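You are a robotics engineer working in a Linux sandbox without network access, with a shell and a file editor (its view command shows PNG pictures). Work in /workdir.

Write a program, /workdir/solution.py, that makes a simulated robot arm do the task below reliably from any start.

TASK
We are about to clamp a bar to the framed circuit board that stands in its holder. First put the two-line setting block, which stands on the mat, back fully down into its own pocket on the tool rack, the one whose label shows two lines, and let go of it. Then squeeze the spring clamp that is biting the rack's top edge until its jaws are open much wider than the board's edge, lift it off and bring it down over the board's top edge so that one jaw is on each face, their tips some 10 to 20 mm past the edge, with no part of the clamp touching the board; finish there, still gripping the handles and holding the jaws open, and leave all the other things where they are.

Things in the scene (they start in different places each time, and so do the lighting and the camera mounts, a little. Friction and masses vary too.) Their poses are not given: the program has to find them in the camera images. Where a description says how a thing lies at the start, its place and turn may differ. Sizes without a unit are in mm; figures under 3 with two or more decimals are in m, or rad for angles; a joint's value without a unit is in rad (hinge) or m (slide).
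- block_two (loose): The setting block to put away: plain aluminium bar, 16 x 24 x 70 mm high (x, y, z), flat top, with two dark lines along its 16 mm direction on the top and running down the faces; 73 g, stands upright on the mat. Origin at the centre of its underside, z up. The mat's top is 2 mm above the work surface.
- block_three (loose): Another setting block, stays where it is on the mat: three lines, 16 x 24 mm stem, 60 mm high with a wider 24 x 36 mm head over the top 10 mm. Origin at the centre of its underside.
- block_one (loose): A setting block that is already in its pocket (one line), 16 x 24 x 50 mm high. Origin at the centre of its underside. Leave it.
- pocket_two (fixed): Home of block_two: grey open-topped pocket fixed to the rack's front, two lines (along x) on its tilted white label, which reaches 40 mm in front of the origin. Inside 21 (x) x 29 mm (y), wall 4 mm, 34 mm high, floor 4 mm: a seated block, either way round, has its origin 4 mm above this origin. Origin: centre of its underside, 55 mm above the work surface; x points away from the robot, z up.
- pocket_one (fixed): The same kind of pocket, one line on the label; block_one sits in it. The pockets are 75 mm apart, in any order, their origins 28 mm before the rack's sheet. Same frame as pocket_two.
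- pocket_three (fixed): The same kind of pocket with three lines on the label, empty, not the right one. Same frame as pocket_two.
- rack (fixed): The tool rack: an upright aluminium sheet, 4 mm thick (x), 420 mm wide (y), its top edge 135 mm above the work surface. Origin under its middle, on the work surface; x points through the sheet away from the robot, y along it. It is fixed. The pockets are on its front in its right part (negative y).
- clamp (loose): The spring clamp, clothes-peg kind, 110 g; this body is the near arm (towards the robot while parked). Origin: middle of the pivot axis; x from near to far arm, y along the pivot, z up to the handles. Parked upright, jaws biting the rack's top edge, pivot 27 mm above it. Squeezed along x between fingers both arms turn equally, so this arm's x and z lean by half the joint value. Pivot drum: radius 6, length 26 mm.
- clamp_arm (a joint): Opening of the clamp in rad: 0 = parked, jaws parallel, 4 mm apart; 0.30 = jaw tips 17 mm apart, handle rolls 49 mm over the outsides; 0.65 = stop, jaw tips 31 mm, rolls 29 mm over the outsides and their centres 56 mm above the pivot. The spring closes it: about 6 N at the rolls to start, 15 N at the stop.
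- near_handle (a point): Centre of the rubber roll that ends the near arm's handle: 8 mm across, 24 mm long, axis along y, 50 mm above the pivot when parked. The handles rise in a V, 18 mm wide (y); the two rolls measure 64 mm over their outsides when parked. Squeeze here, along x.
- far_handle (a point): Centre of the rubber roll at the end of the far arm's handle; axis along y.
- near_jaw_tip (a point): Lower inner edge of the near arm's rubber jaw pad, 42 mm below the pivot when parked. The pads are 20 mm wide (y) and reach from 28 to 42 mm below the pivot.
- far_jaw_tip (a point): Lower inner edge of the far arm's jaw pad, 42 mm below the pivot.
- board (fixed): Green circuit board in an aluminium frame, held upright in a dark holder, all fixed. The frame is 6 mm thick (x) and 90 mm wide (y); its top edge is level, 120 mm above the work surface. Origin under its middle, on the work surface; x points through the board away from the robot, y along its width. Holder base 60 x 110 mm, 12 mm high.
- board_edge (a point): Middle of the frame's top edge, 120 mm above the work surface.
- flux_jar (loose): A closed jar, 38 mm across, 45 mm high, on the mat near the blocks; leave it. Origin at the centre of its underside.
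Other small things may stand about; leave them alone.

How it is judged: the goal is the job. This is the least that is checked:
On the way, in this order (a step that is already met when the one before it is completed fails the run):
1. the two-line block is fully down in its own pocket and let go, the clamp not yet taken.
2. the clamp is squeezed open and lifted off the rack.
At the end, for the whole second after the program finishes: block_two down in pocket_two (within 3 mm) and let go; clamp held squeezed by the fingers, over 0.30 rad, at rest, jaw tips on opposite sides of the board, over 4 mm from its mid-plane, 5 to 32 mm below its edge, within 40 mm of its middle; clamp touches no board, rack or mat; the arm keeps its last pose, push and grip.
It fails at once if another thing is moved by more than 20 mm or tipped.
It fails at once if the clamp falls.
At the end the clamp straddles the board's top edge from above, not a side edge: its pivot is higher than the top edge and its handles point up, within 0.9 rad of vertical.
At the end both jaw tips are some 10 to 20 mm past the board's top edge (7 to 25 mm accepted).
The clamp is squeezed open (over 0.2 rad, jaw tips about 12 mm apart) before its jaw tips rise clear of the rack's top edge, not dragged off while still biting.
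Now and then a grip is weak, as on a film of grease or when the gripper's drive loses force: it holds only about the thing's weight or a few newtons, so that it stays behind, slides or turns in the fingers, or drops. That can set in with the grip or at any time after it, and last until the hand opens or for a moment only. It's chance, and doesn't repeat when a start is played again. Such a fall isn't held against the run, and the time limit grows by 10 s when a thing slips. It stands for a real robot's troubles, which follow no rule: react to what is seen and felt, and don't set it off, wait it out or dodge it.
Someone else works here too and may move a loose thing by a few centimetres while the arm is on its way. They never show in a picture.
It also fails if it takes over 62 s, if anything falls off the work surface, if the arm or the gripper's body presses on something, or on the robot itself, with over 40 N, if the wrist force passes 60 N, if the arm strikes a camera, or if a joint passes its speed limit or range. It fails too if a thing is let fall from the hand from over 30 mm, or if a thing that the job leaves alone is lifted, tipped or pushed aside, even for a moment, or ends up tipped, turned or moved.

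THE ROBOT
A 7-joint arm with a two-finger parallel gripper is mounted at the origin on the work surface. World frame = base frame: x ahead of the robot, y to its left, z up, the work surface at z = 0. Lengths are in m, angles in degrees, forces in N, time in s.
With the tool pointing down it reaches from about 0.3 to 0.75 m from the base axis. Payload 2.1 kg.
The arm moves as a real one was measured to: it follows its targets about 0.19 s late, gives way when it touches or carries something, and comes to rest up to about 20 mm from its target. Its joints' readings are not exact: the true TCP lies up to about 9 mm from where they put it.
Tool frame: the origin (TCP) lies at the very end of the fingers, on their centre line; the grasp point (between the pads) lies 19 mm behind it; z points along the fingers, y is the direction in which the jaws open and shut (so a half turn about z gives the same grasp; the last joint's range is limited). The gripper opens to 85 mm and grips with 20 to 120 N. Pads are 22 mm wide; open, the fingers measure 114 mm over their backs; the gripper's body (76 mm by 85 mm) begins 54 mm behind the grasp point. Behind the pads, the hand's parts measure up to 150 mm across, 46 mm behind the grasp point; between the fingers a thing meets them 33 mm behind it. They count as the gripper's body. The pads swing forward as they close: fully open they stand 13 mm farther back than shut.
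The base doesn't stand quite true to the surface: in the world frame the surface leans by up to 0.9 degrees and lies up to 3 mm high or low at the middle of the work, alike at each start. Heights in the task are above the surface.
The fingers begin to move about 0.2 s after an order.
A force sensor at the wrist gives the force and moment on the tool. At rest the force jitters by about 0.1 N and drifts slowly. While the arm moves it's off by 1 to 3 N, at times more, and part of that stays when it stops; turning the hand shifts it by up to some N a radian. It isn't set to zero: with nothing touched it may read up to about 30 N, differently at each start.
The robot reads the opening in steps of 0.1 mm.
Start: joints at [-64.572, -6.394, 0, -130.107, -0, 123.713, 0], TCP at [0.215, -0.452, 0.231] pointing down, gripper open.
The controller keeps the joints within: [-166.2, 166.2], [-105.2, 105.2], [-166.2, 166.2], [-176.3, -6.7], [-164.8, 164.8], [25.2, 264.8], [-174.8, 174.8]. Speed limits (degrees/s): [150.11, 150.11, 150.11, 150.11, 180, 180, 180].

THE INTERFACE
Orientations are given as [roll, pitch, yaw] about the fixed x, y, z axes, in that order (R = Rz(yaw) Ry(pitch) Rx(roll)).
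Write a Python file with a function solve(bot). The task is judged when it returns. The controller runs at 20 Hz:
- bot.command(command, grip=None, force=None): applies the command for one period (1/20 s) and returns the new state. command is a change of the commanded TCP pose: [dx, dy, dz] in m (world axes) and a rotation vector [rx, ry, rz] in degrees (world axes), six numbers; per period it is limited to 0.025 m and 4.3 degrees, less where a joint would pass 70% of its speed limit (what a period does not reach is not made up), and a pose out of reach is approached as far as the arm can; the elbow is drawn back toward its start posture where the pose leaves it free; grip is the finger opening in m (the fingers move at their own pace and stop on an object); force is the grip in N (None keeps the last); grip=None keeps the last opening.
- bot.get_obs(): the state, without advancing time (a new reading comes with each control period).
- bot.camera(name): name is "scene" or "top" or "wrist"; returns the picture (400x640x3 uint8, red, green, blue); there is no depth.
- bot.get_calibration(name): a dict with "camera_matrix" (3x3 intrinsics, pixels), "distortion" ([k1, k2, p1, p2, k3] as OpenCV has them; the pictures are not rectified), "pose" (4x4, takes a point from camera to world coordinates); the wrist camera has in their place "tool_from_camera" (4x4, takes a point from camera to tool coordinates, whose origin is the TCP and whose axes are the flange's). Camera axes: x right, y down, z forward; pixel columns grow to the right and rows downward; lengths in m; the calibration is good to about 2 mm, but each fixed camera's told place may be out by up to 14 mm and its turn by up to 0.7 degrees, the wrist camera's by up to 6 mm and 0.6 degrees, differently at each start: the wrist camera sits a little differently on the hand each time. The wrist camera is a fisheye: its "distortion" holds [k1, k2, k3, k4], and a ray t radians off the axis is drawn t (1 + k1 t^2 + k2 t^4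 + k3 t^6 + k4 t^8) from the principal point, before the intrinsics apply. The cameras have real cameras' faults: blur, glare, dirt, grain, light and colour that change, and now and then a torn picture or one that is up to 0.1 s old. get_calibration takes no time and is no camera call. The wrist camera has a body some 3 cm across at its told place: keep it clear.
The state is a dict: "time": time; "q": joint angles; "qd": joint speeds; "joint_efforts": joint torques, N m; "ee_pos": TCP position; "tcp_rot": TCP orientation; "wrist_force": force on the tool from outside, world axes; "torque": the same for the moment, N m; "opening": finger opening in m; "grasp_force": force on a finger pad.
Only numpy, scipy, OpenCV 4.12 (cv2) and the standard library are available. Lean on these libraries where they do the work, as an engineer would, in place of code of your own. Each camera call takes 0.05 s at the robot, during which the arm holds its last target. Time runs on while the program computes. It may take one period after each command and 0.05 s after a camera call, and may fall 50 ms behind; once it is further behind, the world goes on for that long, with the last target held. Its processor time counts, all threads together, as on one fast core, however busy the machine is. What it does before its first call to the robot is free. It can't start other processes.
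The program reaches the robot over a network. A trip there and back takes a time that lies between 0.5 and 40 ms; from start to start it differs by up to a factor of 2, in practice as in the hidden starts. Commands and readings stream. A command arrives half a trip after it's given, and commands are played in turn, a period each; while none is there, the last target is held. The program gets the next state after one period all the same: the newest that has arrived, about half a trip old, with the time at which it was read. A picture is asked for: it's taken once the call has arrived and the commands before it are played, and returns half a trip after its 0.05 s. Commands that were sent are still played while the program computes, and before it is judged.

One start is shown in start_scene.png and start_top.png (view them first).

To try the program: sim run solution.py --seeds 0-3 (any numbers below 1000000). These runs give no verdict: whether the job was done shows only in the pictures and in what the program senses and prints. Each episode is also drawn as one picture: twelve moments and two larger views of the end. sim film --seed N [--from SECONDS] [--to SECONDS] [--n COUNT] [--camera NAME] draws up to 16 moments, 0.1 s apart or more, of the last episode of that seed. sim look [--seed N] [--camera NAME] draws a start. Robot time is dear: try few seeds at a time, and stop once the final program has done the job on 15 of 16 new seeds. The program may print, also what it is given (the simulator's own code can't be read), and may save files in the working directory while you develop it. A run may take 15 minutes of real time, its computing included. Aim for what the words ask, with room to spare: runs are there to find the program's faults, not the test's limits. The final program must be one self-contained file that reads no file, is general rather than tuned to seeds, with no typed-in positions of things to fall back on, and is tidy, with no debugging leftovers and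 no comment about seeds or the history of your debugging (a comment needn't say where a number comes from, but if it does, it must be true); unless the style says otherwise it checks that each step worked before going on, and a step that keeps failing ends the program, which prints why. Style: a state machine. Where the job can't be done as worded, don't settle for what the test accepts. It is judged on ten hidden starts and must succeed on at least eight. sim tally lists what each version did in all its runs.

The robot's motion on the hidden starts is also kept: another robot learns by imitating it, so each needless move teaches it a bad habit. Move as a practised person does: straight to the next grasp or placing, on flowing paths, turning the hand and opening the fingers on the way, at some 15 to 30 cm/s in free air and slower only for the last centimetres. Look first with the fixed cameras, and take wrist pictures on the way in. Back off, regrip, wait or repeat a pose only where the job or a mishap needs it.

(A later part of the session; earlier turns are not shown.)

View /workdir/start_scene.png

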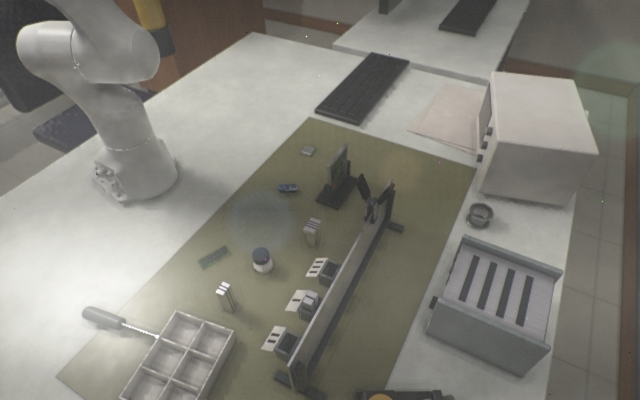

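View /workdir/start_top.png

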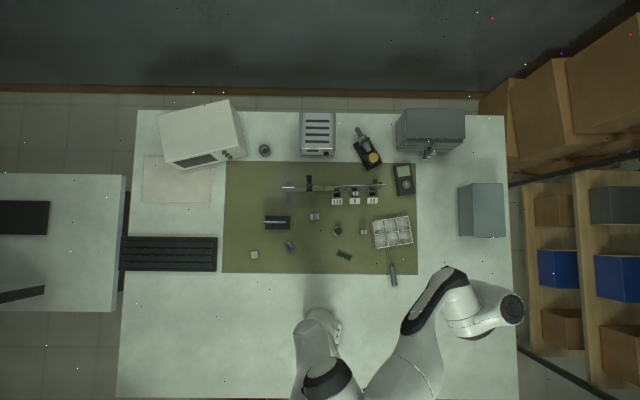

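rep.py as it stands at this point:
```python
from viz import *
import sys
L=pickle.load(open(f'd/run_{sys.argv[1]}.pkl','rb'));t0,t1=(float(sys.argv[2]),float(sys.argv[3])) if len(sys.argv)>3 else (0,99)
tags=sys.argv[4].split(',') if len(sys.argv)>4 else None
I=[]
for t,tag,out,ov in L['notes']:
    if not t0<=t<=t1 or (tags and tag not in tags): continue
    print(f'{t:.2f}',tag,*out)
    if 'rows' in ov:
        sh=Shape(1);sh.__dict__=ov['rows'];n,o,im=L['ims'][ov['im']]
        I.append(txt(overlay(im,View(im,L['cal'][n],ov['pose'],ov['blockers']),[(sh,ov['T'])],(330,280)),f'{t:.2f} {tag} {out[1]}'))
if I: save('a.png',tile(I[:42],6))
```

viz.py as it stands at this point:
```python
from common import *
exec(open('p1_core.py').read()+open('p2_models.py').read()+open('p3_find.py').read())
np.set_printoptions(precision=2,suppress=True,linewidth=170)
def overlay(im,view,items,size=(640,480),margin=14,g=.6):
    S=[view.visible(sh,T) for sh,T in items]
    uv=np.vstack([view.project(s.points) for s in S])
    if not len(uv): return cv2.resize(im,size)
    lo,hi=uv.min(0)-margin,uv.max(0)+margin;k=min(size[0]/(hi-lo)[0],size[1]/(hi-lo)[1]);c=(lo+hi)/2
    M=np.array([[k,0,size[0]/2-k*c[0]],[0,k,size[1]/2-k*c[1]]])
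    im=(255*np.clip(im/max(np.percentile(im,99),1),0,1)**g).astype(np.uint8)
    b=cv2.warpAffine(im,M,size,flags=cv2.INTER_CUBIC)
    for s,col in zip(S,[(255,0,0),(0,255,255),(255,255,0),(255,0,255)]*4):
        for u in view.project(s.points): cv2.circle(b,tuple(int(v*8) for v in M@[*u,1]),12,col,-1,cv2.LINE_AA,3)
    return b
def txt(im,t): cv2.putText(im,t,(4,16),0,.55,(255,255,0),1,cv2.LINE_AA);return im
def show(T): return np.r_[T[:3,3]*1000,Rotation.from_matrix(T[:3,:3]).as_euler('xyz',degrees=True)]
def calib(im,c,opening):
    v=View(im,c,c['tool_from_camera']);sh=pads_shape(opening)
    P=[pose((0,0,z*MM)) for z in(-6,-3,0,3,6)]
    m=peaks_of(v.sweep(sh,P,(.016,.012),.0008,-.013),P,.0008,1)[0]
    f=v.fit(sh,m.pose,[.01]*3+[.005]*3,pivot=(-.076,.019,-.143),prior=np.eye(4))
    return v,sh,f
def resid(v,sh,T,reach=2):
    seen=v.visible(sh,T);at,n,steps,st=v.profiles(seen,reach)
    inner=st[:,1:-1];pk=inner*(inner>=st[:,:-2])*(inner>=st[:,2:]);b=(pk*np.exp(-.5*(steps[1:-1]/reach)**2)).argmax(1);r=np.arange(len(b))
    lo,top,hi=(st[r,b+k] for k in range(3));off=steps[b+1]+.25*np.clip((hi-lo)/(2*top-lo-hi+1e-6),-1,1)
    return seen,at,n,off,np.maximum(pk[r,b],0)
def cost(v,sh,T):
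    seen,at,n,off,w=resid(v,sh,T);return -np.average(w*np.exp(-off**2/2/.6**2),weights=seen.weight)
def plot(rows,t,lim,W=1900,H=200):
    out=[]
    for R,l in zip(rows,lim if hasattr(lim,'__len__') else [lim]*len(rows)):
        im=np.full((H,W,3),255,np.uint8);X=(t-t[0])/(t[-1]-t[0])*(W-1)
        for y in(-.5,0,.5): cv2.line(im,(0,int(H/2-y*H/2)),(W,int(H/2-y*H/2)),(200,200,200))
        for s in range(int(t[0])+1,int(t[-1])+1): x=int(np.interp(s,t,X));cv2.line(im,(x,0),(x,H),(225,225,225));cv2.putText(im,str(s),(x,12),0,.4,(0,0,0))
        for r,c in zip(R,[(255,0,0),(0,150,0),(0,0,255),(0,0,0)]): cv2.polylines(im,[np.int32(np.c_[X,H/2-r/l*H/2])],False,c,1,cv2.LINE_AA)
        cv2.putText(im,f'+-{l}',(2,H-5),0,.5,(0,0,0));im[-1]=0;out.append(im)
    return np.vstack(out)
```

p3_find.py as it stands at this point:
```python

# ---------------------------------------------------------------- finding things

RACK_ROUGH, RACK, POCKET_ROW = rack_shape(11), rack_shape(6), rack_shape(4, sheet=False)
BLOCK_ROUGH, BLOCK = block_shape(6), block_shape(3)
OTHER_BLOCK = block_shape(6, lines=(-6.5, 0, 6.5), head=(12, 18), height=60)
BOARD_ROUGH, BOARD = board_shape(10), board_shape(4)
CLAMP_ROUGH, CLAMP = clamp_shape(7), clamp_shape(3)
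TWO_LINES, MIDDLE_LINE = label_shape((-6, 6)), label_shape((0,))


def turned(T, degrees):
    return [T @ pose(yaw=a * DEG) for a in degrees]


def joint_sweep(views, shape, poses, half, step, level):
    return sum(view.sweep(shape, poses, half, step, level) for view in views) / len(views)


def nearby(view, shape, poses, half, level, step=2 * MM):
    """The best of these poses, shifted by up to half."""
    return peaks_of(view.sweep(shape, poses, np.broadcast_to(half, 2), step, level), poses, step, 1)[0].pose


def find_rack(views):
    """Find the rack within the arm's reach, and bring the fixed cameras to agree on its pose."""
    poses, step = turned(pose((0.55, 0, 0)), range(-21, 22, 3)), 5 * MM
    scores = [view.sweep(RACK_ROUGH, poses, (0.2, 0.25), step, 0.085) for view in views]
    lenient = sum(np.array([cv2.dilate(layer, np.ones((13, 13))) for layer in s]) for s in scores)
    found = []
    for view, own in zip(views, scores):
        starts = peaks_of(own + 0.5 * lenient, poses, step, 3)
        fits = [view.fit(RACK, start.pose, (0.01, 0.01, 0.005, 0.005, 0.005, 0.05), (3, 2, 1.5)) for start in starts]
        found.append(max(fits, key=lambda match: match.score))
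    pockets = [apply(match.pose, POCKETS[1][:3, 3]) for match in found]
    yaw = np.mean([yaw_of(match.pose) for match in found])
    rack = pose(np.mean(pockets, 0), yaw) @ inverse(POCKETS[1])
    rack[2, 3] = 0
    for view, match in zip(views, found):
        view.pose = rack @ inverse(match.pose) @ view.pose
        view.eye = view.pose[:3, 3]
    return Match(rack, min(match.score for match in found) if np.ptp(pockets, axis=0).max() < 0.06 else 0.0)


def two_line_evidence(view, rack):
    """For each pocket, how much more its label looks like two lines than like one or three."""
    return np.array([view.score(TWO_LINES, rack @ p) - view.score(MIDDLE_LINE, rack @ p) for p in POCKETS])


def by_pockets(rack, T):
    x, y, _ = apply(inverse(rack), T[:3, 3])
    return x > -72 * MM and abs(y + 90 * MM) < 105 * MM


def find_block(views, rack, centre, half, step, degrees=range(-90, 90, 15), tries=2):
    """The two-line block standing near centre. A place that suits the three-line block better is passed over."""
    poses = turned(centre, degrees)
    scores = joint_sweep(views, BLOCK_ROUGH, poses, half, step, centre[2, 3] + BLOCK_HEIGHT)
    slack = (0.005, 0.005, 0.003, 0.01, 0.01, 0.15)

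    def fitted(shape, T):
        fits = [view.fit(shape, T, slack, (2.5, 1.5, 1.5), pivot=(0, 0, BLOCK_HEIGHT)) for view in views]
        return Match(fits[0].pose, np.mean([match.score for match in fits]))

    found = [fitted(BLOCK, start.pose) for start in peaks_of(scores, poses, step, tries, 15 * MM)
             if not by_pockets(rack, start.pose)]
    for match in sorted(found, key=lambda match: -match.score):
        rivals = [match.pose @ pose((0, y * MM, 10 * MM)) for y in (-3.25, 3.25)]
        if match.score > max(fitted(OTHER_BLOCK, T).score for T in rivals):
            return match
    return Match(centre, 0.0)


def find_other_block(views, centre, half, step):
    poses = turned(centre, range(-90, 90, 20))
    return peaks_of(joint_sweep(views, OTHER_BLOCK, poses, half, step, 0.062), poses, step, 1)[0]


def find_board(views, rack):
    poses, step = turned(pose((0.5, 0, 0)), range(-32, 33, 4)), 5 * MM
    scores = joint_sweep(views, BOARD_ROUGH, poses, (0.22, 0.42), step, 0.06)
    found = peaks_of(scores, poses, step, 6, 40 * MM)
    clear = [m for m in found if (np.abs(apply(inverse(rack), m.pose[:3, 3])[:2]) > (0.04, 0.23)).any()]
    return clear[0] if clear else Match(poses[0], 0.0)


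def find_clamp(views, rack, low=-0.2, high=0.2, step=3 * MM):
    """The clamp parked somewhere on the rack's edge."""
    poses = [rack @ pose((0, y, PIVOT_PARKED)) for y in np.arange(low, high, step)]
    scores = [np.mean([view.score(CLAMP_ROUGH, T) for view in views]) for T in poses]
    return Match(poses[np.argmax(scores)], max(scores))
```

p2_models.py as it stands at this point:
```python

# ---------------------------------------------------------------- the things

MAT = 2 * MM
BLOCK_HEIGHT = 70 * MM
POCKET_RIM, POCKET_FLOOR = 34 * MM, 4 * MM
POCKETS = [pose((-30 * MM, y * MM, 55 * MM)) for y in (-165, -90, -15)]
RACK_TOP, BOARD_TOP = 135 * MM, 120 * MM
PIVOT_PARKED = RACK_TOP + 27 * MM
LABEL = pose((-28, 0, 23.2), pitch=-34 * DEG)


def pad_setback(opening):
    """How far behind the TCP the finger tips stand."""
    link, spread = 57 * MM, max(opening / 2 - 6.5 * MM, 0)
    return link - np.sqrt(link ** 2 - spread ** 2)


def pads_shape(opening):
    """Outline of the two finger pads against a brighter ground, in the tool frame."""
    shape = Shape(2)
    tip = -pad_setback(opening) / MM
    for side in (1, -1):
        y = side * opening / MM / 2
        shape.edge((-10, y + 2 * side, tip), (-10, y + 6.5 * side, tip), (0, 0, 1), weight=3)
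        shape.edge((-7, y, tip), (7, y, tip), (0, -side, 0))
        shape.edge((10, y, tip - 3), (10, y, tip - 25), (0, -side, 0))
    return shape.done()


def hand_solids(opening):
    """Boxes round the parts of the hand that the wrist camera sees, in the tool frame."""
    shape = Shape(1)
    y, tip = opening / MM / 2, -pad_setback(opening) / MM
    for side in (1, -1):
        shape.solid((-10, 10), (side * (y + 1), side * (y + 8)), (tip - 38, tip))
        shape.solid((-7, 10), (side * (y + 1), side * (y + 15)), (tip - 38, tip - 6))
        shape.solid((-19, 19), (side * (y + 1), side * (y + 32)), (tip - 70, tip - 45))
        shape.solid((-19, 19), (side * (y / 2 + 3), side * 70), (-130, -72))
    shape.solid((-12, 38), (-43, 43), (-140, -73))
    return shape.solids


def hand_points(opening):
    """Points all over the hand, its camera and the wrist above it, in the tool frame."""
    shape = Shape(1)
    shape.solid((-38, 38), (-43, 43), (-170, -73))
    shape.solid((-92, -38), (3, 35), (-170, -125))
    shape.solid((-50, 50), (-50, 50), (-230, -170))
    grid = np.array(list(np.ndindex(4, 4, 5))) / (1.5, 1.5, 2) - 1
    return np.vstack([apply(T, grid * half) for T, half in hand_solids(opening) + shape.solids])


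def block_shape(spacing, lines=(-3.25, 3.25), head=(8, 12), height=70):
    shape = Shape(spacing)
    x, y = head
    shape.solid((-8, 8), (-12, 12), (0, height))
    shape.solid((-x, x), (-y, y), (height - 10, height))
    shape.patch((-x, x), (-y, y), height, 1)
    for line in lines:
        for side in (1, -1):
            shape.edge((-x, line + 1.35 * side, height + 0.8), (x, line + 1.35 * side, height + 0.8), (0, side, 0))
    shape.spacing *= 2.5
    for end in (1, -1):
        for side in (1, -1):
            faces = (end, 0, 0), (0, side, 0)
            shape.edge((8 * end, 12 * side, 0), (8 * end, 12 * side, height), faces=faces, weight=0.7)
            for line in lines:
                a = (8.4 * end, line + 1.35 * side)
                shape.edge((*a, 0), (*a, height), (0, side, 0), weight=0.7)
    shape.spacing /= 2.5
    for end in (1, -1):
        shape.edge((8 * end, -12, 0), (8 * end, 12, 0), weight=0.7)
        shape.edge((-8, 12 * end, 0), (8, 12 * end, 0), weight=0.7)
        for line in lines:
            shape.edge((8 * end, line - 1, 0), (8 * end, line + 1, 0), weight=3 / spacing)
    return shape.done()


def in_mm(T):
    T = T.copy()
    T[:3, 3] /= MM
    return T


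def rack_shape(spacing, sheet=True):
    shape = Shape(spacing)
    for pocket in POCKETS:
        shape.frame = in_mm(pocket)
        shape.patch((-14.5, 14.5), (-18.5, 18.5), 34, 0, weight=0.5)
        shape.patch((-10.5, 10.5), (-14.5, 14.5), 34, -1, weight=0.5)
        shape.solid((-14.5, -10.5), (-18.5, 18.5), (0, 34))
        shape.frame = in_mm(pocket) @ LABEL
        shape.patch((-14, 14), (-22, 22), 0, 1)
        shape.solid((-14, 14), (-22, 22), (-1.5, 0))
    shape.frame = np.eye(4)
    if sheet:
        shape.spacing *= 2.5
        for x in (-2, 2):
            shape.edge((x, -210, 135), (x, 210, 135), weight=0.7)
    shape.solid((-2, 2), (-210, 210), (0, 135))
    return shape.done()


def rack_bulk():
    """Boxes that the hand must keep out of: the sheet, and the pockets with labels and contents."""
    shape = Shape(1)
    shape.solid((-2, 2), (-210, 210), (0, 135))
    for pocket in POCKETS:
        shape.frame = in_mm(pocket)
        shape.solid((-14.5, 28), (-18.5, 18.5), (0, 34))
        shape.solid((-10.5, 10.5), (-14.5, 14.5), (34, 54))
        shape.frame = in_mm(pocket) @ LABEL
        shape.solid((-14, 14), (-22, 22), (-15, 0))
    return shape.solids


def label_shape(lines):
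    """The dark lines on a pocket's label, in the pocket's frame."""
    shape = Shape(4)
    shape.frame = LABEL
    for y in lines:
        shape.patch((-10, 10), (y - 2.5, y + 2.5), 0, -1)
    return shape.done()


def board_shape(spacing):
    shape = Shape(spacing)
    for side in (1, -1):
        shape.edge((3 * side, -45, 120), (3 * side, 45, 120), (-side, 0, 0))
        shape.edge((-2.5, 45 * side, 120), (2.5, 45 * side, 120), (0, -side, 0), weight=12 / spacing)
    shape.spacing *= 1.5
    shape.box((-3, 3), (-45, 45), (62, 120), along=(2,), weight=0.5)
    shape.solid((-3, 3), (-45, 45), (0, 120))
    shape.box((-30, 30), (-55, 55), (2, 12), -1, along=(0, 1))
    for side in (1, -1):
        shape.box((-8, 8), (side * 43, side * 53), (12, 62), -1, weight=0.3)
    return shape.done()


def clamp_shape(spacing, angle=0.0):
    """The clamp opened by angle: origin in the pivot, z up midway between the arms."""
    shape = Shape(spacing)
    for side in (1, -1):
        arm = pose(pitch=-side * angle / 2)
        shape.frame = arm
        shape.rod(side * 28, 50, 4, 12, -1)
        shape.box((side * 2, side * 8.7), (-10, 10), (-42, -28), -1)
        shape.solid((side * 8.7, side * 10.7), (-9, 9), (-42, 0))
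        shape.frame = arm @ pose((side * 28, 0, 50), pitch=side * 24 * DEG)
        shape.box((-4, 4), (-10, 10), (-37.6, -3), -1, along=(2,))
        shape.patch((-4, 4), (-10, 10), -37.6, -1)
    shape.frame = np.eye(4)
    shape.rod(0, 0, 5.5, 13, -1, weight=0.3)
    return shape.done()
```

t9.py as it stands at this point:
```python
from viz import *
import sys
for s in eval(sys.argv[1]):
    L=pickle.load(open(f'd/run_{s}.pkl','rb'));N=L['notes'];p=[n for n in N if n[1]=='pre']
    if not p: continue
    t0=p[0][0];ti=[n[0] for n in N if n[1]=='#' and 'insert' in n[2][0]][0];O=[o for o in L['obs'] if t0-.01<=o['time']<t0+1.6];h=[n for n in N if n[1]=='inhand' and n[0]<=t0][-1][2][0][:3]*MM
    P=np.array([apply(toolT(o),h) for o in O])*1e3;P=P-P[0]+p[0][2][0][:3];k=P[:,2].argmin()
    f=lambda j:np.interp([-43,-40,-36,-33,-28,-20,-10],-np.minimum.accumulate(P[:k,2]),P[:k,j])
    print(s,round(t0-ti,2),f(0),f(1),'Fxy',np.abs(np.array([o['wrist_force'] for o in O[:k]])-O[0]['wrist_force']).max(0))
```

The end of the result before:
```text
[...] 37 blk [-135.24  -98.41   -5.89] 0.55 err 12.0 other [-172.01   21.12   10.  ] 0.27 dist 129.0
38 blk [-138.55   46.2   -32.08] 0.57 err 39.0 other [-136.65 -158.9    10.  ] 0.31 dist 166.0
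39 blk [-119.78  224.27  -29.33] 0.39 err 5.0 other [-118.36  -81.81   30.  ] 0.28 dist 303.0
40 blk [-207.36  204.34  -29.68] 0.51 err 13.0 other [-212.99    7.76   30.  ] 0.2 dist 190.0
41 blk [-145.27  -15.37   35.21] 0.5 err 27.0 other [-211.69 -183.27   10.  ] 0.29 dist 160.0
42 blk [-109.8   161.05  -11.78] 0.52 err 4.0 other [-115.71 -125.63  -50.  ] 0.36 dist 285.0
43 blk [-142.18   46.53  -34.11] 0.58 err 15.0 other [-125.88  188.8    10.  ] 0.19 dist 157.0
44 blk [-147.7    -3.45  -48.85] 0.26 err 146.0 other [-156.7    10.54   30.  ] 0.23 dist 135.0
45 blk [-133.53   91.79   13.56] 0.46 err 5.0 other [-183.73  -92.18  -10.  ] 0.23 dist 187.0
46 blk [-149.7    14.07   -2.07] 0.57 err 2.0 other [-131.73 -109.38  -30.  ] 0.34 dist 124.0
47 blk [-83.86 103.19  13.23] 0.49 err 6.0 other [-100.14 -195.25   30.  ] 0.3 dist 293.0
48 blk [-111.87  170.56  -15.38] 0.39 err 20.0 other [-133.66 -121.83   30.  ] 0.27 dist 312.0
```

```bash
cd /workdir; cat > t12.py <<'E'
from viz import *
import sys
D=pickle.load(open('d/survey.pkl','rb'))
for s in (44,20,21,39,48,0):
    V,rack,truth=D[s]
    poses=turned(rack@pose((-.17,0,MAT)),range(-90,90,15));step=.003
    sc=joint_sweep(V,BLOCK_ROUGH,poses,(.1,.3),step,.072)
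    print(s,show(inverse(rack)@pose(truth[:3]/1e3,truth[5]*DEG)))
    for st in peaks_of(sc,poses,step,14,.015):
        if by_pockets(rack,st.pose): print('   pocket');continue
        f=[v.fit(BLOCK,st.pose,(0.005, 0.005, 0.003, 0.01, 0.01, 0.15),(2.5,1.5,1.5),pivot=(0,0,.07)).score for v in V]
        g=[v.fit(BLOCK_ROUGH,st.pose,(0.005, 0.005, 0.003, 0.01, 0.01, 0.15),(2.5,1.5,1.5),pivot=(0,0,.07)).score for v in V]
        print('  ',show(inverse(rack)@st.pose)[[0,1,5]],round(st.score,3),np.array(f),np.array(g))
E
python3 t12.py
```

```text
44 [-113.8   138.87    1.97    0.      0.     30.39]
   [-161.97   17.19  -60.  ] 0.204 [0.14 0.31] [0.14 0.31]
   [-149.14   -2.42  -45.  ] 0.187 [0.18 0.33] [0.18 0.35]
   [-76.19 288.11 -15.  ] 0.179 [0.07 0.32] [0.08 0.3 ]
   [-165.77 -223.98  -90.  ] 0.176 [0.01 0.3 ] [0.01 0.31]
   [-113.73 -217.93  -90.  ] 0.174 [0.08 0.28] [0.09 0.28]
   [-103.19 -231.24   -0.  ] 0.166 [0.13 0.1 ] [0.09 0.1 ]
   [-101.03 -264.71   15.  ] 0.163 [0.13 0.25] [0.14 0.25]
   [-236.   -152.41  -45.  ] 0.16 [-0.05  0.27] [-0.05  0.28]
   [-252.63 -165.58  -45.  ] 0.159 [-0.08  0.23] [-0.08  0.22]
   [-269.25 -178.76  -60.  ] 0.159 [-0.06  0.32] [-0.06  0.32]
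   [-167.98 -269.02   -0.  ] 0.155 [0.14 0.21] [0.14 0.21]
   [-111.69  138.2    45.  ] 0.15 [0.15 0.39] [0.15 0.4 ]
   [ -98.14 -213.7    -0.  ] 0.148 [0.11 0.2 ] [0.1  0.21]
   [-198.68 -247.34  -90.  ] 0.144 [0.08 0.24] [0.07 0.25]
20 [-175.55  185.97    1.04    0.      0.     27.64]
   [-197.25 -247.52  -15.  ] 0.195 [0.22 0.3 ] [0.22 0.3 ]
   [-170.41 -126.89  -45.  ] 0.189 [0.51 0.27] [0.52 0.32]
   [-167.35 -299.54  -15.  ] 0.16 [0.4  0.23] [0.44 0.22]
   [-147.72 -262.65  -15.  ] 0.155 [0.22 0.23] [0.21 0.24]
   [-155.92  164.51   30.  ] 0.154 [0.24 0.46] [0.29 0.47]
   [-121.65 -271.88    0.  ] 0.152 [0.29 0.2 ] [0.29 0.2 ]
   [-226.67 -240.9   -30.  ] 0.149 [0.1  0.29] [0.1  0.29]
   [-119.47 -254.01  -30.  ] 0.147 [0.09 0.18] [0.12 0.19]
   [-215.36 -296.69    0.  ] 0.145 [0.12 0.19] [0.11 0.19]
   [-175.21 -141.41   45.  ] 0.141 [0.31 0.19] [0.28 0.19]
   [-195.67 -283.98   75.  ] 0.141 [0.09 0.2 ] [0.13 0.21]
   [-241.43 -287.45  -30.  ] 0.137 [0.1  0.24] [0.11 0.25]
   [-246.05  193.67  -75.  ] 0.134 [0.03 0.33] [0.03 0.34]
   [-179.75 -252.69  -15.  ] 0.132 [0.14 0.09] [0.14 0.09]
21 [-142.01  164.31    0.72    0.      0.    -23.25]
   [-139.92  178.1   -30.  ] 0.203 [0.32 0.45] [0.33 0.45]
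   [-157.01   60.47  -75.  ] 0.186 [0.09 0.39] [0.1  0.38]
   [-144.22   36.88  -75.  ] 0.16 [0.09 0.32] [0.1  0.33]
   [-275.75  200.58  -60.  ] 0.141 [-0.03  0.3 ] [-0.03  0.3 ]
   [-145.11 -206.28  -15.  ] 0.139 [0.05 0.15] [0.02 0.16]
   [-173.09 -267.25  -90.  ] 0.136 [0.02 0.27] [0.01 0.28]
   [-171.69 -219.18  -15.  ] 0.135 [0.12 0.24] [0.12 0.24]
   [-214.27 -202.59  -90.  ] 0.134 [0.07 0.28] [0.06 0.28]
   [-238.15 -296.44  -90.  ] 0.127 [0.11 0.28] [0.11 0.3 ]
   [-236.25 -263.36  -90.  ] 0.126 [0.02 0.26] [0.02 0.25]
   [-244.15 -206.59  -15.  ] 0.124 [0.03 0.2 ] [0.01 0.21]
   [-184.58 -192.59  -90.  ] 0.115 [0.05 0.23] [0.05 0.22]
   [-240.25 -233.47   75.  ] 0.114 [0.05 0.15] [0.06 0.16]
   [-185.78 -246.66   75.  ] 0.114 [0.15 0.1 ] [0.15 0.1 ]
39 [-123.69  221.17   -0.09    0.      0.    -19.82]
   [-119.92  227.41  -30.  ] 0.209 [0.34 0.43] [0.34 0.43]
   [-115.23  -84.68   15.  ] 0.195 [0.36 0.24] [0.38 0.24]
   [-126.87 -298.4   -15.  ] 0.138 [0.45 0.11] [0.39 0.1 ]
   [-106.42 -285.49  -30.  ] 0.132 [-0.02  0.14] [0.02 0.16]
   [-121.89  -69.96  -75.  ] 0.131 [0.16 0.22] [0.16 0.22]
   [-117.12 -246.92  -90.  ] 0.13 [0.07 0.17] [0.07 0.17]
   [-114.59  242.66  -15.  ] 0.123 [0.17 0.21] [0.18 0.2 ]
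   [-175.75 -279.52  -90.  ] 0.118 [0.14 0.07] [0.17 0.07]
   [-177.46 -240.56   75.  ] 0.118 [0.14 0.12] [0.14 0.12]
   [-101.22 -267.24   -0.  ] 0.113 [-0.04  0.13] [-0.01  0.16]
   [-139.65 -280.94   75.  ] 0.11 [0.11 0.05] [0.11 0.05]
   [-113.23 -198.7   -90.  ] 0.109 [0.08 0.11] [0.1  0.11]
   [-210.16 -248.    -15.  ] 0.109 [0.09 0.11] [0.09 0.11]
   [-214.69   -7.97  -30.  ] 0.107 [-0.02  0.09] [-0.02  0.1 ]
48 [-105.75  189.24    2.56    0.      0.    -12.11]
   [-110.92  171.42  -15.  ] 0.234 [0.25 0.53] [0.25 0.53]
   [-125.09 -131.24  -60.  ] 0.205 [0.26 0.33] [0.26 0.34]
   [-170.13 -195.21  -75.  ] 0.184 [0.08 0.31] [0.1  0.32]
   [ -88.14 -304.16   15.  ] 0.178 [0.   0.26] [0.   0.26]
   [-139.09 -109.57  -60.  ] 0.172 [0.18 0.27] [0.19 0.28]
   [-151.07 -301.22   15.  ] 0.17 [0.23 0.21] [0.24 0.21]
   [ -97.32 -243.67   30.  ] 0.166 [0.11 0.24] [0.07 0.25]
   [-78.19 293.03 -30.  ] 0.164 [0.12 0.29] [0.1  0.29]
   [-115.63 -185.75  -90.  ] 0.162 [0.04 0.23] [0.03 0.24]
   [-102.61 -228.4    15.  ] 0.159 [0.17 0.18] [0.18 0.2 ]
   [-191.9  -275.28  -75.  ] 0.157 [0.09 0.24] [0.1  0.25]
   [ -90.43 -289.04   30.  ] 0.151 [0.2  0.22] [0.14 0.22]
   [-105.56 -291.33  -75.  ] 0.148 [0.12 0.3 ] [0.15 0.29]
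   [-153.22 -283.09   15.  ] 0.147 [0.06 0.21] [0.05 0.21]
0 [-220.96  132.37    0.59    0.      0.    -21.04]
   [-185.63  -95.57   30.  ] 0.2 [0.31 0.3 ] [0.3  0.33]
   [-223.04  138.63  -15.  ] 0.196 [0.46 0.34] [0.44 0.34]
   [-110.2 -219.4  -75. ] 0.194 [0.06 0.35] [0.06 0.37]
   [-167.87 -217.32   15.  ] 0.19 [0.16 0.22] [0.18 0.23]
   [-101.1  -269.67  -75.  ] 0.164 [0.03 0.31] [0.05 0.33]
   [-159.94 -282.84   15.  ] 0.164 [0.21 0.27] [0.22 0.27]
   [-192.97 -259.64  -90.  ] 0.156 [0.14 0.25] [0.16 0.27]
   [-190.41  -81.04  -60.  ] 0.156 [0.12 0.3 ] [0.11 0.31]
   [-165.71 -235.19   15.  ] 0.156 [0.11 0.24] [0.1  0.24]
   [-252.62  283.12    0.  ] 0.154 [0.12 0.31] [0.12 0.31]
   [-123.56 -208.93   15.  ] 0.153 [0.07 0.25] [0.08 0.25]
   [-190.45 -280.49  -75.  ] 0.144 [0.05 0.25] [0.04 0.25]
   [ -94.59 -223.56   15.  ] 0.143 [0.16 0.2 ] [0.16 0.19]
   [-162.1  -264.97    0.  ] 0.141 [0.13 0.25] [0.15 0.25]
```

```bash
cd /workdir; python3 - <<'E'
s=open('p3_find.py').read()
a=s.index('def find_block');b=s.index('def find_board')
s=s[:a]+'''def fit_standing(views, shape, T):
    """Fit a block in each of the views; its pose in the first, and the mean score."""
    slack = (0.005, 0.005, 0.003, 0.01, 0.01, 0.15)
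    fits = [view.fit(shape, T, slack, (2.5, 1.5, 1.5), pivot=(0, 0, BLOCK_HEIGHT)) for view in views]
    return Match(fits[0].pose, np.mean([match.score for match in fits]))


def other_block_score(view, T):
    """How well the three-line block explains what looks like the two-line block at T."""
    top = apply(T, (0, 0, BLOCK_HEIGHT))
    lower = BLOCK_HEIGHT - OTHER_HEIGHT
    T = shifted(T, (top - view.eye) * lower / (view.eye - top)[2] + lower * UP)
    starts = [T @ pose((x * MM, y * MM, 0)) for x in (-4, 0, 4) for y in (-3.25, 3.25)]
    return fit_standing([view], OTHER_BLOCK, max(starts, key=lambda T: view.score(OTHER_BLOCK, T))).score


def find_block(views, rack, centre, half, step, tries=2, avoid=None):
    """The two-line block standing near centre. A place that suits the three-line block better is passed over."""
    poses = turned(centre, range(-90, 90, 15))
    scores = joint_sweep(views, BLOCK_ROUGH, poses, half, step, centre[2, 3] + BLOCK_HEIGHT)
    found = [fit_standing(views, BLOCK, start.pose) for start in peaks_of(scores, poses, step, tries, 15 * MM)
             if not by_pockets(rack, start.pose) and (avoid is None or distance(start.pose, avoid) > 30 * MM)]
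    for match in sorted(found, key=lambda match: -match.score):
        if match.score > np.mean([other_block_score(view, match.pose) for view in views]):
            return match
    return Match(centre, 0.0)


def find_other_block(views, centre, half, step):
    poses = turned(centre, range(-90, 90, 15))
    scores = joint_sweep(views, OTHER_BLOCK, poses, half, step, centre[2, 3] + OTHER_HEIGHT)
    found = [fit_standing(views, OTHER_BLOCK, start.pose) for start in peaks_of(scores, poses, step, 3)]
    return max(found, key=lambda match: match.score)


'''+s[b:]
open('p3_find.py','w').write(s)
s=open('p2_models.py').read()
s=s.replace("BLOCK_HEIGHT = 70 * MM","BLOCK_HEIGHT, OTHER_HEIGHT = 70 * MM, 60 * MM")
open('p2_models.py','w').write(s)
E
cat > t13.py <<'E'
from viz import *
import sys,time
D=pickle.load(open('d/survey.pkl','rb'))
for s in range(49):
    V,rack,truth=D[s];A=rack@pose((-.17,0,MAT)),(.1,.3),.003
    t=time.process_time();o=find_other_block(V,*A);b=find_block(V,rack,*A,tries=20,avoid=o.pose);t=time.process_time()-t
    L=pickle.load(open(f'd/run_{s}.pkl','rb'));W=[]
    for tt,tag,out,ov in L['notes']:
        if tag=='block' and out[1]>.35:
            n,_,im=L['ims'][ov['im']];v=View(im,L['cal'][n],ov['pose'],ov['blockers']);W.append((out[1],other_block_score(v,ov['T'])))
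    W=np.array(W)
    print(s,round(b.score,2),round(np.mean([other_block_score(v,b.pose) for v in V]),2),'err',np.linalg.norm(b.pose[:2,3]*1e3-truth[:2]).round(),'other',round(o.score,2),np.linalg.norm(o.pose[:2,3]*1e3-truth[:2]).round(),round(t,2),'wrist',W[:,0]-W[:,1], W[-1,0])
E
python3 t13.py
```

```text
0 0.4 0.21 err 7.0 other 0.54 227.0 0.35 wrist [0.3  0.35 0.38 0.31 0.37] 0.75
1 0.55 0.23 err 13.0 other 0.6 249.0 0.37 wrist [0.13 0.27 0.16 0.3 ] 0.58
2 0.46 0.25 err 24.0 other 0.51 82.0 0.36 wrist [0.13 0.3  0.28 0.32] 0.7
3 0.42 0.23 err 25.0 other 0.52 166.0 0.36 wrist [0.25 0.33 0.38 0.4  0.4 ] 0.77
4 0.5 0.24 err 16.0 other 0.5 170.0 0.35 wrist [0.26 0.31 0.4  0.31 0.33] 0.79
5 0.55 0.34 err 3.0 other 0.54 148.0 0.36 wrist [0.2  0.36 0.42 0.33] 0.71
6 0.53 0.23 err 6.0 other 0.52 145.0 0.36 wrist [0.09 0.35 0.33 0.36] 0.68
7 0.46 0.25 err 8.0 other 0.57 130.0 0.36 wrist [0.24 0.35 0.38 0.35] 0.83
8 0.61 0.31 err 18.0 other 0.4 212.0 0.36 wrist [0.33 0.19 0.4  0.4  0.39] 0.84
9 0.6 0.37 err 31.0 other 0.47 277.0 0.35 wrist [0.31 0.29 0.36 0.17 0.42] 0.71
10 0.57 0.3 err 14.0 other 0.57 98.0 0.34 wrist [0.07 0.37 0.42 0.45] 0.81
11 0.46 0.21 err 15.0 other 0.61 251.0 0.34 wrist [0.06 0.23 0.25 0.39 0.41] 0.74
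12 0.5 0.26 err 7.0 other 0.42 108.0 0.36 wrist [0.26 0.36 0.38 0.16 0.51] 0.78
13 0.55 0.29 err 43.0 other 0.48 72.0 0.36 wrist [0.34 0.35 0.39 0.32] 0.83
14 0.46 0.2 err 16.0 other 0.51 123.0 0.37 wrist [0.29 0.32 0.28 0.48] 0.64
15 0.66 0.42 err 7.0 other 0.51 259.0 0.36 wrist [0.33 0.36 0.43 0.4 ] 0.78
16 0.5 0.24 err 23.0 other 0.5 145.0 0.36 wrist [0.25 0.4  0.41 0.36 0.46 0.43 0.42 0.42 0.29 0.36 0.35] 0.73
17 0.49 0.26 err 14.0 other 0.64 244.0 0.36 wrist [0.17 0.48 0.51 0.46 0.38] 0.77
18 0.49 0.27 err 27.0 other 0.53 157.0 0.35 wrist [0.23 0.35 0.32] 0.76
19 0.61 0.34 err 14.0 other 0.48 125.0 0.37 wrist [0.32 0.24 0.45 0.38 0.4 ] 0.77
20 0.35 0.18 err 29.0 other 0.6 314.0 0.36 wrist [0.09 0.39 0.41 0.44] 0.73
21 0.38 0.16 err 14.0 other 0.37 112.0 0.38 wrist [0.29 0.3  0.33 0.28 0.32] 0.72
22 0.5 0.19 err 9.0 other 0.46 117.0 0.36 wrist [-0.02  0.46  0.51  0.51  0.57  0.37  0.42  0.45  0.49] 0.85
23 0.47 0.24 err 29.0 other 0.45 213.0 0.37 wrist [0.15 0.32 0.37 0.34 0.39 0.34] 0.75
24 0.6 0.36 err 45.0 other 0.49 363.0 0.38 wrist [0.2  0.38 0.44 0.18] 0.56
25 0.54 0.25 err 5.0 other 0.57 155.0 0.38 wrist [0.17 0.37 0.29 0.35 0.37 0.39] 0.75
26 0.44 0.23 err 14.0 other 0.58 181.0 0.36 wrist [0.19 0.15 0.4  0.35 0.38] 0.74
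27 0.45 0.2 err 36.0 other 0.57 144.0 0.36 wrist [0.2  0.48 0.47 0.49 0.49] 0.8
28 0.53 0.31 err 19.0 other 0.51 151.0 0.36 wrist [0.14 0.28 0.38 0.35 0.34] 0.68
29 0.57 0.3 err 6.0 other 0.6 204.0 0.36 wrist [0.17 0.22 0.15 0.16 0.22 0.21] 0.49
30 0.58 0.27 err 8.0 other 0.6 118.0 0.36 wrist [0.25 0.14 0.26 0.35] 0.59
31 0.46 0.2 err 13.0 other 0.64 319.0 0.36 wrist [0.3  0.25 0.35 0.31 0.26] 0.63
32 0.6 0.36 err 17.0 other 0.57 70.0 0.35 wrist [0.18 0.44 0.45 0.45 0.36] 0.74
33 0.45 0.23 err 21.0 other 0.53 167.0 0.36 wrist [0.33 0.37 0.36 0.35 0.33 0.39] 0.71
34 0.5 0.25 err 7.0 other 0.58 112.0 0.36 wrist [0.14 0.39 0.47 0.4  0.36 0.36] 0.82
35 0.45 0.24 err 20.0 other 0.57 225.0 0.34 wrist [0.03 0.29 0.34 0.34 0.36] 0.69
36 0.59 0.28 err 8.0 other 0.6 116.0 0.35 wrist [0.09 0.33 0.4  0.35] 0.73
37 0.55 0.32 err 12.0 other 0.5 129.0 0.35 wrist [0.27 0.44 0.42 0.43 0.4 ] 0.84
38 0.57 0.28 err 39.0 other 0.59 165.0 0.35 wrist [0.27 0.34 0.3  0.35] 0.74
39 0.39 0.2 err 5.0 other 0.51 304.0 0.36 wrist [0.29 0.31 0.45 0.33 0.29 0.31 0.33] 0.76
40 0.51 0.28 err 13.0 other 0.33 190.0 0.36 wrist [0.43 0.4  0.39 0.25 0.25 0.31] 0.74
41 0.5 0.3 err 27.0 other 0.63 159.0 0.36 wrist [0.34 0.32 0.43 0.33 0.43] 0.8
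42 0.52 0.25 err 4.0 other 0.62 286.0 0.34 wrist [0.27 0.37 0.42 0.42 0.4  0.4 ] 0.8
43 0.58 0.33 err 15.0 other 0.48 160.0 0.36 wrist [0.26 0.33 0.44 0.36 0.39] 0.82
44 0.27 0.08 err 4.0 other 0.39 135.0 0.35 wrist [-0.08 -0.25 -0.25 -0.28 -0.23 -0.21 -0.25 -0.25 -0.23 -0.23  0.35  0.38  0.31  0.33  0.31  0.33  0.32] 0.68
45 0.46 0.23 err 5.0 other 0.5 189.0 0.36 wrist [0.39 0.41 0.23 0.37] 0.73
46 0.57 0.34 err 2.0 other 0.63 125.0 0.35 wrist [0.23 0.46 0.43 0.37] 0.77
47 0.49 0.29 err 6.0 other 0.55 292.0 0.36 wrist [0.19 0.27 0.3  0.34 0.29 0.35 0.29 0.32] 0.76
48 0.39 0.22 err 20.0 other 0.52 311.0 0.35 wrist [0.28 0.25 0.29 0.4  0.42 0.44 0.38 0.29 0.49 0.49 0.4  0.22 0.4  0.37 0.4  0.38 0.37] 0.83
```

```bash
cd /workdir; python3 rep.py 48 4 22 '#,inhand,held0,pre,end'; cat obs.py; python3 obs.py 48 9.5 17.5 | awk 'NR%2==0'; python3 rep.py 45 12 19
```

View /workdir/a.png

```text
5.20 #   5.2 s  grip_block
6.56 held0 [ -1.02   0.    47.62 180.    -0.11   0.  ] 0.022736 59.587987661361694
6.56 #   6.6 s  carry_block
6.67 inhand [   0.31   -0.03   48.02 -179.98    0.09   -0.02] 0.83 0.58
7.02 inhand [   0.3    -0.05   48.2  -179.98    0.03   -0.02] 0.85 0.57
7.37 inhand [   0.31   -0.03   47.94 -179.99    0.17   -0.01] 0.8 0.58
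7.42 #          the block has left the fingers
7.42 #   7.4 s  reach_block
9.35 #   9.3 s  grip_block
10.72 held0 [ -0.64   0.    47.68 180.    -0.04   0.  ] 0.022852 59.34949994087219
10.72 #  10.7 s  carry_block
10.82 inhand [   2.02   -0.12   48.11 -179.98    0.13   -0.01] 0.82 0.85
11.07 #  11.1 s  set_block_down
11.07 #          the grip on the block is not sound
11.18 inhand [  1.91  -0.03  47.78 179.97   0.06  -0.02] 0.81 0.58
12.07 #  12.1 s  reach_block
13.44 #  13.4 s  grip_block
14.80 held0 [ -0.58   0.    47.69 180.    -0.     0.  ] 0.022852 59.58469033241272
14.80 #  14.8 s  carry_block
14.91 inhand [  0.28  -0.15  48.11 179.98   0.03  -0.01] 0.82 0.57
15.11 #  15.1 s  set_block_down
15.11 #          the grip on the block is not sound
15.81 #  15.8 s  reach_block
16.63 #  16.6 s  grip_block
17.99 held0 [ -0.77   0.    47.8  180.    -0.03   0.  ] 0.022852 59.630743861198425
17.99 #  18.0 s  carry_block
18.10 inhand [   0.05   -0.22   47.45 -179.99    0.03   -0.  ] 0.83 0.57
18.45 inhand [  -0.08   -0.18   47.33 -180.     -0.     -0.01] 0.82 0.82
18.80 inhand [  -0.01   -0.19   47.19 -179.99    0.16    0.01] 0.8 0.58
19.16 inhand [  0.22  -0.24  47.86 179.99   0.07  -0.01] 0.78 0.77
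19.51 inhand [  0.14  -0.19  47.6  179.98   0.07  -0.  ] 0.78 0.49
19.86 inhand [   0.27   -0.25   47.62 -179.99    0.15   -0.  ] 0.81 0.57
20.22 inhand [  0.2   -0.25  47.72 179.99   0.07  -0.  ] 0.75 0.55
20.47 #  20.5 s  insert_block
20.57 inhand [  -0.16   -0.25   47.58 -180.     -0.15   -0.  ] 0.82 0.49
20.92 inhand [ -0.17  -0.24  47.58 179.99  -0.16  -0.  ] 0.83 0.56
21.27 inhand [ -0.22  -0.2   47.42 179.97  -0.12  -0.  ] 0.83 0.56
21.38 pre [ 0.56 -0.97 44.79  0.21  0.11  0.21]
from viz import *
import sys
L=pickle.load(open(f'd/run_{sys.argv[1]}.pkl','rb'));t0,t1=float(sys.argv[2]),float(sys.argv[3])
for o,(l,tr,k) in zip(L['obs'],L['ticks']):
    if t0<=o['time']<=t1: print(f"{o['time']:.2f}",o['ee_pos']*1e3,(l[:3,3]*1e3),o['wrist_force'],round(o['opening']*1e3,1),round(o['grasp_force'],1),k or '')
9.57 [446.22  80.61  88.6 ] [445.61  79.87  77.55] [-3.96  0.53 -0.71] 43.0 0.0 
9.67 [446.33  80.45  84.46] [445.29  79.99  66.56] [-4.03  0.68 -0.45] 43.0 0.0 
9.77 [445.24  80.36  76.59] [445.06  80.08  58.92] [-3.88  0.56 -1.04] 43.0 0.0 
9.87 [443.96  80.57  67.91] [444.94  80.13  54.62] [-4.06  0.69 -1.42] 43.0 0.0 
9.97 [443.35  80.72  60.45] [444.87  80.15  52.2 ] [-4.18  0.22 -1.5 ] 43.0 0.0 
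10.07 [443.39  80.62  54.53] [444.83  80.17  50.84] [-3.38  0.49 -1.7 ] 43.0 0.0 
10.17 [443.91  80.41  50.49] [444.8   80.18  50.07] [-3.52  0.77 -1.64] 43.0 0.0 
10.27 [444.32  80.39  48.29] [444.79  80.18  49.64] [-3.56  0.54 -1.53] 43.0 0.0 
10.37 [444.29  80.42  48.04] [444.78  80.18  49.4 ] [-3.9   0.56 -1.36] 43.0 0.0 
10.47 [444.46  80.58  48.36] [444.78  80.19  49.26] [-3.8   0.66 -1.31] 43.0 0.0 
10.57 [444.72  80.58  48.78] [444.78  80.19  49.19] [-3.67  0.65 -1.31] 29.7 0.0 
10.67 [445.32  80.5   49.67] [444.78  80.19  49.14] [-3.4   0.72 -1.98] 22.9 59.4 
10.77 [445.37  80.35  49.73] [444.75  80.2   50.86] [-3.69  0.76 -2.46] 22.9 59.3 
10.93 [445.46  80.36  49.9 ] [444.45  80.28  59.58] [-3.69  0.86 -2.8 ] 23.7 18.6 
11.03 [444.73  80.19  51.71] [443.82  80.44  75.29] [-3.8   0.98 -3.06] 23.7 15.4 
11.12 [442.85  80.24  58.41] [443.24  80.48  54.26] [-4.01  0.5  -3.62] 23.7 15.3 
11.28 [445.    81.48  72.24] [443.09  80.42  50.6 ] [-4.01  0.98 -0.05] 23.7 15.3 
11.38 [444.87  81.58  67.08] [443.02  80.39  48.08] [-3.28  0.8  -0.6 ] 23.7 15.3 
11.47 [441.85  80.56  53.09] [442.97  80.38  46.66] [-3.02  0.89 -2.32] 23.7 15.3 
11.57 [444.57  80.48  46.59] [442.96  80.37  46.2 ] [-2.51  0.51 -0.62] 23.0 59.0 
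11.68 [447.48  80.88  46.67] [442.96  80.37  46.2 ] [-3.38  0.47 -1.06] 23.0 59.1 
11.78 [447.54  81.16  46.65] [442.96  80.37  46.2 ] [-3.88  0.35 -0.54] 23.0 59.1 
11.88 [447.1   81.53  46.34] [442.96  80.37  46.2 ] [-3.86  0.59 -1.3 ] 36.2 0.0 
11.97 [446.88  81.8   46.08] [442.96  80.37  46.2 ] [-4.06  0.76 -1.38] 43.0 0.0 
12.07 [446.75  81.84  45.91] [442.96  80.37  46.2 ] [-3.79  0.89 -1.44] 43.0 0.0 
12.18 [446.66  81.75  45.86] [442.9   80.42  51.45] [-3.92  0.66 -1.32] 43.0 0.0 
12.28 [444.92  81.16  46.61] [442.77  80.52  63.7 ] [-3.98  0.47 -2.19] 43.0 0.0 
12.38 [443.45  80.61  51.9 ] [442.67  80.61  73.93] [-4.07  0.48 -2.05] 43.0 0.0 
12.47 [443.61  80.57  61.12] [442.61  80.66  79.69] [-3.81  0.71 -1.36] 43.0 0.0 
12.57 [444.45  80.54  70.73] [442.57  80.69  82.93] [-3.27  0.75 -1.32] 43.0 0.0 
12.68 [444.7   80.4   78.99] [442.55  80.71  84.75] [-3.77  0.81 -1.37] 43.0 0.0 
12.78 [444.45  80.32  85.11] [442.99  80.67  85.77] [-3.56  0.48 -0.91] 43.0 0.0 
12.99 [444.39  80.35  89.32] [445.71  80.71  85.94] [-4.04  0.53 -1.78] 43.0 0.0 
13.09 [444.11  80.18  88.66] [447.24  80.73  86.03] [-3.59  0.66 -1.12] 43.0 0.0 
13.19 [443.72  80.01  87.22] [448.1   80.75  86.09] [-4.18  0.6  -1.3 ] 43.0 0.0 
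13.29 [444.34  80.09  86.12] [448.58  80.75  86.12] [-3.89  0.76 -1.27] 43.0 0.0 
13.39 [445.97  80.32  85.73] [448.85  80.76  86.14] [-3.79  0.45 -1.33] 43.0 0.0 
13.60 [449.05  80.63  85.86] [449.13  80.7   80.9 ] [-3.56  0.55 -1.19] 43.0 0.0 
13.70 [449.22  80.64  84.31] [449.41  80.58  70.16] [-3.88  0.41 -0.6 ] 43.0 0.0 
13.80 [449.73  80.75  79.12] [449.66  80.47  60.67] [-3.78  0.12 -0.72] 43.0 0.0 
13.90 [448.97  80.6   71.01] [449.8   80.41  55.33] [-4.03  0.75 -1.65] 43.0 0.0 
14.00 [448.31  80.55  63.2 ] [449.88  80.37  52.32] [-3.76  0.41 -1.55] 43.0 0.0 
14.10 [448.    80.59  56.55] [449.92  80.35  50.63] [-3.95  0.59 -1.31] 43.0 0.0 
14.20 [448.29  80.72  51.54] [449.95  80.34  49.68] [-3.76  0.52 -1.4 ] 43.0 0.0 
14.30 [448.94  80.82  48.49] [449.96  80.33  49.15] [-3.65  0.74 -1.2 ] 43.0 0.0 
14.40 [449.4   80.8   47.37] [449.97  80.33  48.85] [-3.51  0.94 -1.71] 43.0 0.0 {'grip': 0, 'force': 60}
14.50 [449.53  80.61  47.51] [449.97  80.33  48.68] [-3.92  0.74 -1.29] 43.0 0.0 
14.60 [449.76  80.56  47.88] [449.97  80.33  48.58] [-3.95  0.65 -1.29] 37.1 0.0 
14.70 [450.06  80.58  48.34] [449.98  80.33  48.53] [-5.55 -0.34 10.97] 22.9 59.6 
14.80 [450.58  80.57  49.15] [449.98  80.33  48.5 ] [-3.47  0.66 -2.22] 22.9 59.6 
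14.96 [450.56  80.65  49.19] [449.61  80.34  53.71] [-3.8   0.32 -1.84] 23.4 29.2 
15.06 [450.61  80.59  49.91] [448.71  80.38  65.9 ] [-3.88  0.44 -2.61] 23.7 19.1 
15.16 [449.38  80.19  53.93] [448.46  80.35  51.3 ] [-3.76  0.64 -3.58] 23.7 18.8 
15.26 [450.31  80.38  61.31] [449.    80.28  48.35] [-3.52  0.76  0.06] 23.7 18.8 
15.36 [451.09  80.75  59.6 ] [449.    80.28  61.31] [-2.98  1.   -2.74] 23.7 18.8 {'grip': 0.043000000000000003, 'force': None}
15.46 [448.47  80.31  57.  ] [449.    80.28  61.31] [-4.14  0.52 -2.61] 23.7 18.8 
15.56 [448.54  80.32  57.18] [449.    80.28  61.31] [-4.    0.5  -1.26] 29.6 0.0 
15.66 [449.    80.4   57.94] [449.    80.28  61.31] [-3.56  0.59 -1.14] 42.6 0.0 
15.76 [449.42  80.46  58.66] [449.    80.28  61.31] [-3.68  0.7  -1.14] 43.0 0.0 
15.86 [449.66  80.5   59.05] [448.98  80.3   63.06] [-3.81  0.56 -1.27] 43.0 0.0 {'grip': 0.043000000000000003, 'force': None}
15.96 [449.59  80.43  59.72] [448.89  80.36  71.53] [-4.07  0.57 -2.08] 43.0 0.0 
16.06 [449.34  80.16  63.79] [448.81  80.41  78.06] [-3.53  0.46 -2.07] 43.0 0.0 
16.16 [450.69  80.12  70.55] [448.77  80.43  81.74] [-3.52  0.72 -1.55] 43.0 0.0 
16.26 [451.1   80.03  76.61] [448.75  80.45  83.8 ] [-4.18  0.66 -1.33] 43.0 0.0 
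16.36 [450.95  80.03  81.69] [448.94  80.49  84.97] [-3.75  0.62 -1.19] 43.0 0.0 
16.58 [450.55  80.47  87.69] [448.54  80.32  85.26] [-3.59  0.83 -1.06] 43.0 0.0 
16.79 [447.72  79.99  86.17] [448.4   80.15  80.26] [-4.11  0.37 -1.58] 43.0 0.0 
16.89 [447.35  79.92  84.43] [448.5   79.97  69.64] [-3.72  0.14 -0.71] 43.0 0.0 
16.99 [447.49  79.88  79.18] [448.6   79.82  59.99] [-3.58  0.29 -0.89] 43.0 0.0 
17.09 [447.15  79.77  71.3 ] [448.66  79.73  54.53] [-3.27  0.46 -1.12] 43.0 0.0 
17.19 [446.55  79.78  63.38] [448.7   79.68  51.46] [-3.67  0.93 -1.57] 43.0 0.0 
17.29 [446.55  79.86  56.6 ] [448.72  79.65  49.74] [-3.93  0.66 -1.4 ] 43.0 0.0 
17.39 [447.17  79.88  51.3 ] [448.73  79.64  48.77] [-3.64  0.27 -1.77] 43.0 0.0 
17.49 [447.9   79.83  47.85] [448.73  79.63  48.22] [-3.81  0.53 -1.44] 43.0 0.0 
12.02 clamp [604.64  74.25 162.68   0.31  -0.35   4.8 ] 0.62
12.37 clamp [605.42  72.96 162.8   -0.49  -0.75   4.34] 0.67
12.72 clamp [605.37  73.01 162.83  -1.06  -0.77   4.03] 0.6
13.07 clamp [605.56  73.02 162.61  -1.14  -0.87   4.11] 0.6
13.07 #  13.1 s  grip_clamp
14.57 held0 [ -0.14   0.    39.08 179.94   0.   -90.  ] 0.026912 41.967031359672546
14.62 inhand [ -0.79  -0.07  39.08 179.91  -0.15 -90.04] 0.63 0.63
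14.62 #  14.6 s  carry_clamp
14.68 #  14.7 s  search_clamp
15.62 clamp [616.51  75.66 157.21 -10.27   1.1    4.31] 0.21
17.03 clamp [490.36 171.66 138.11 -20.29   0.16 -12.44] 0.1
17.03 # Stopped: the clamp is neither on the rack nor on the board
```

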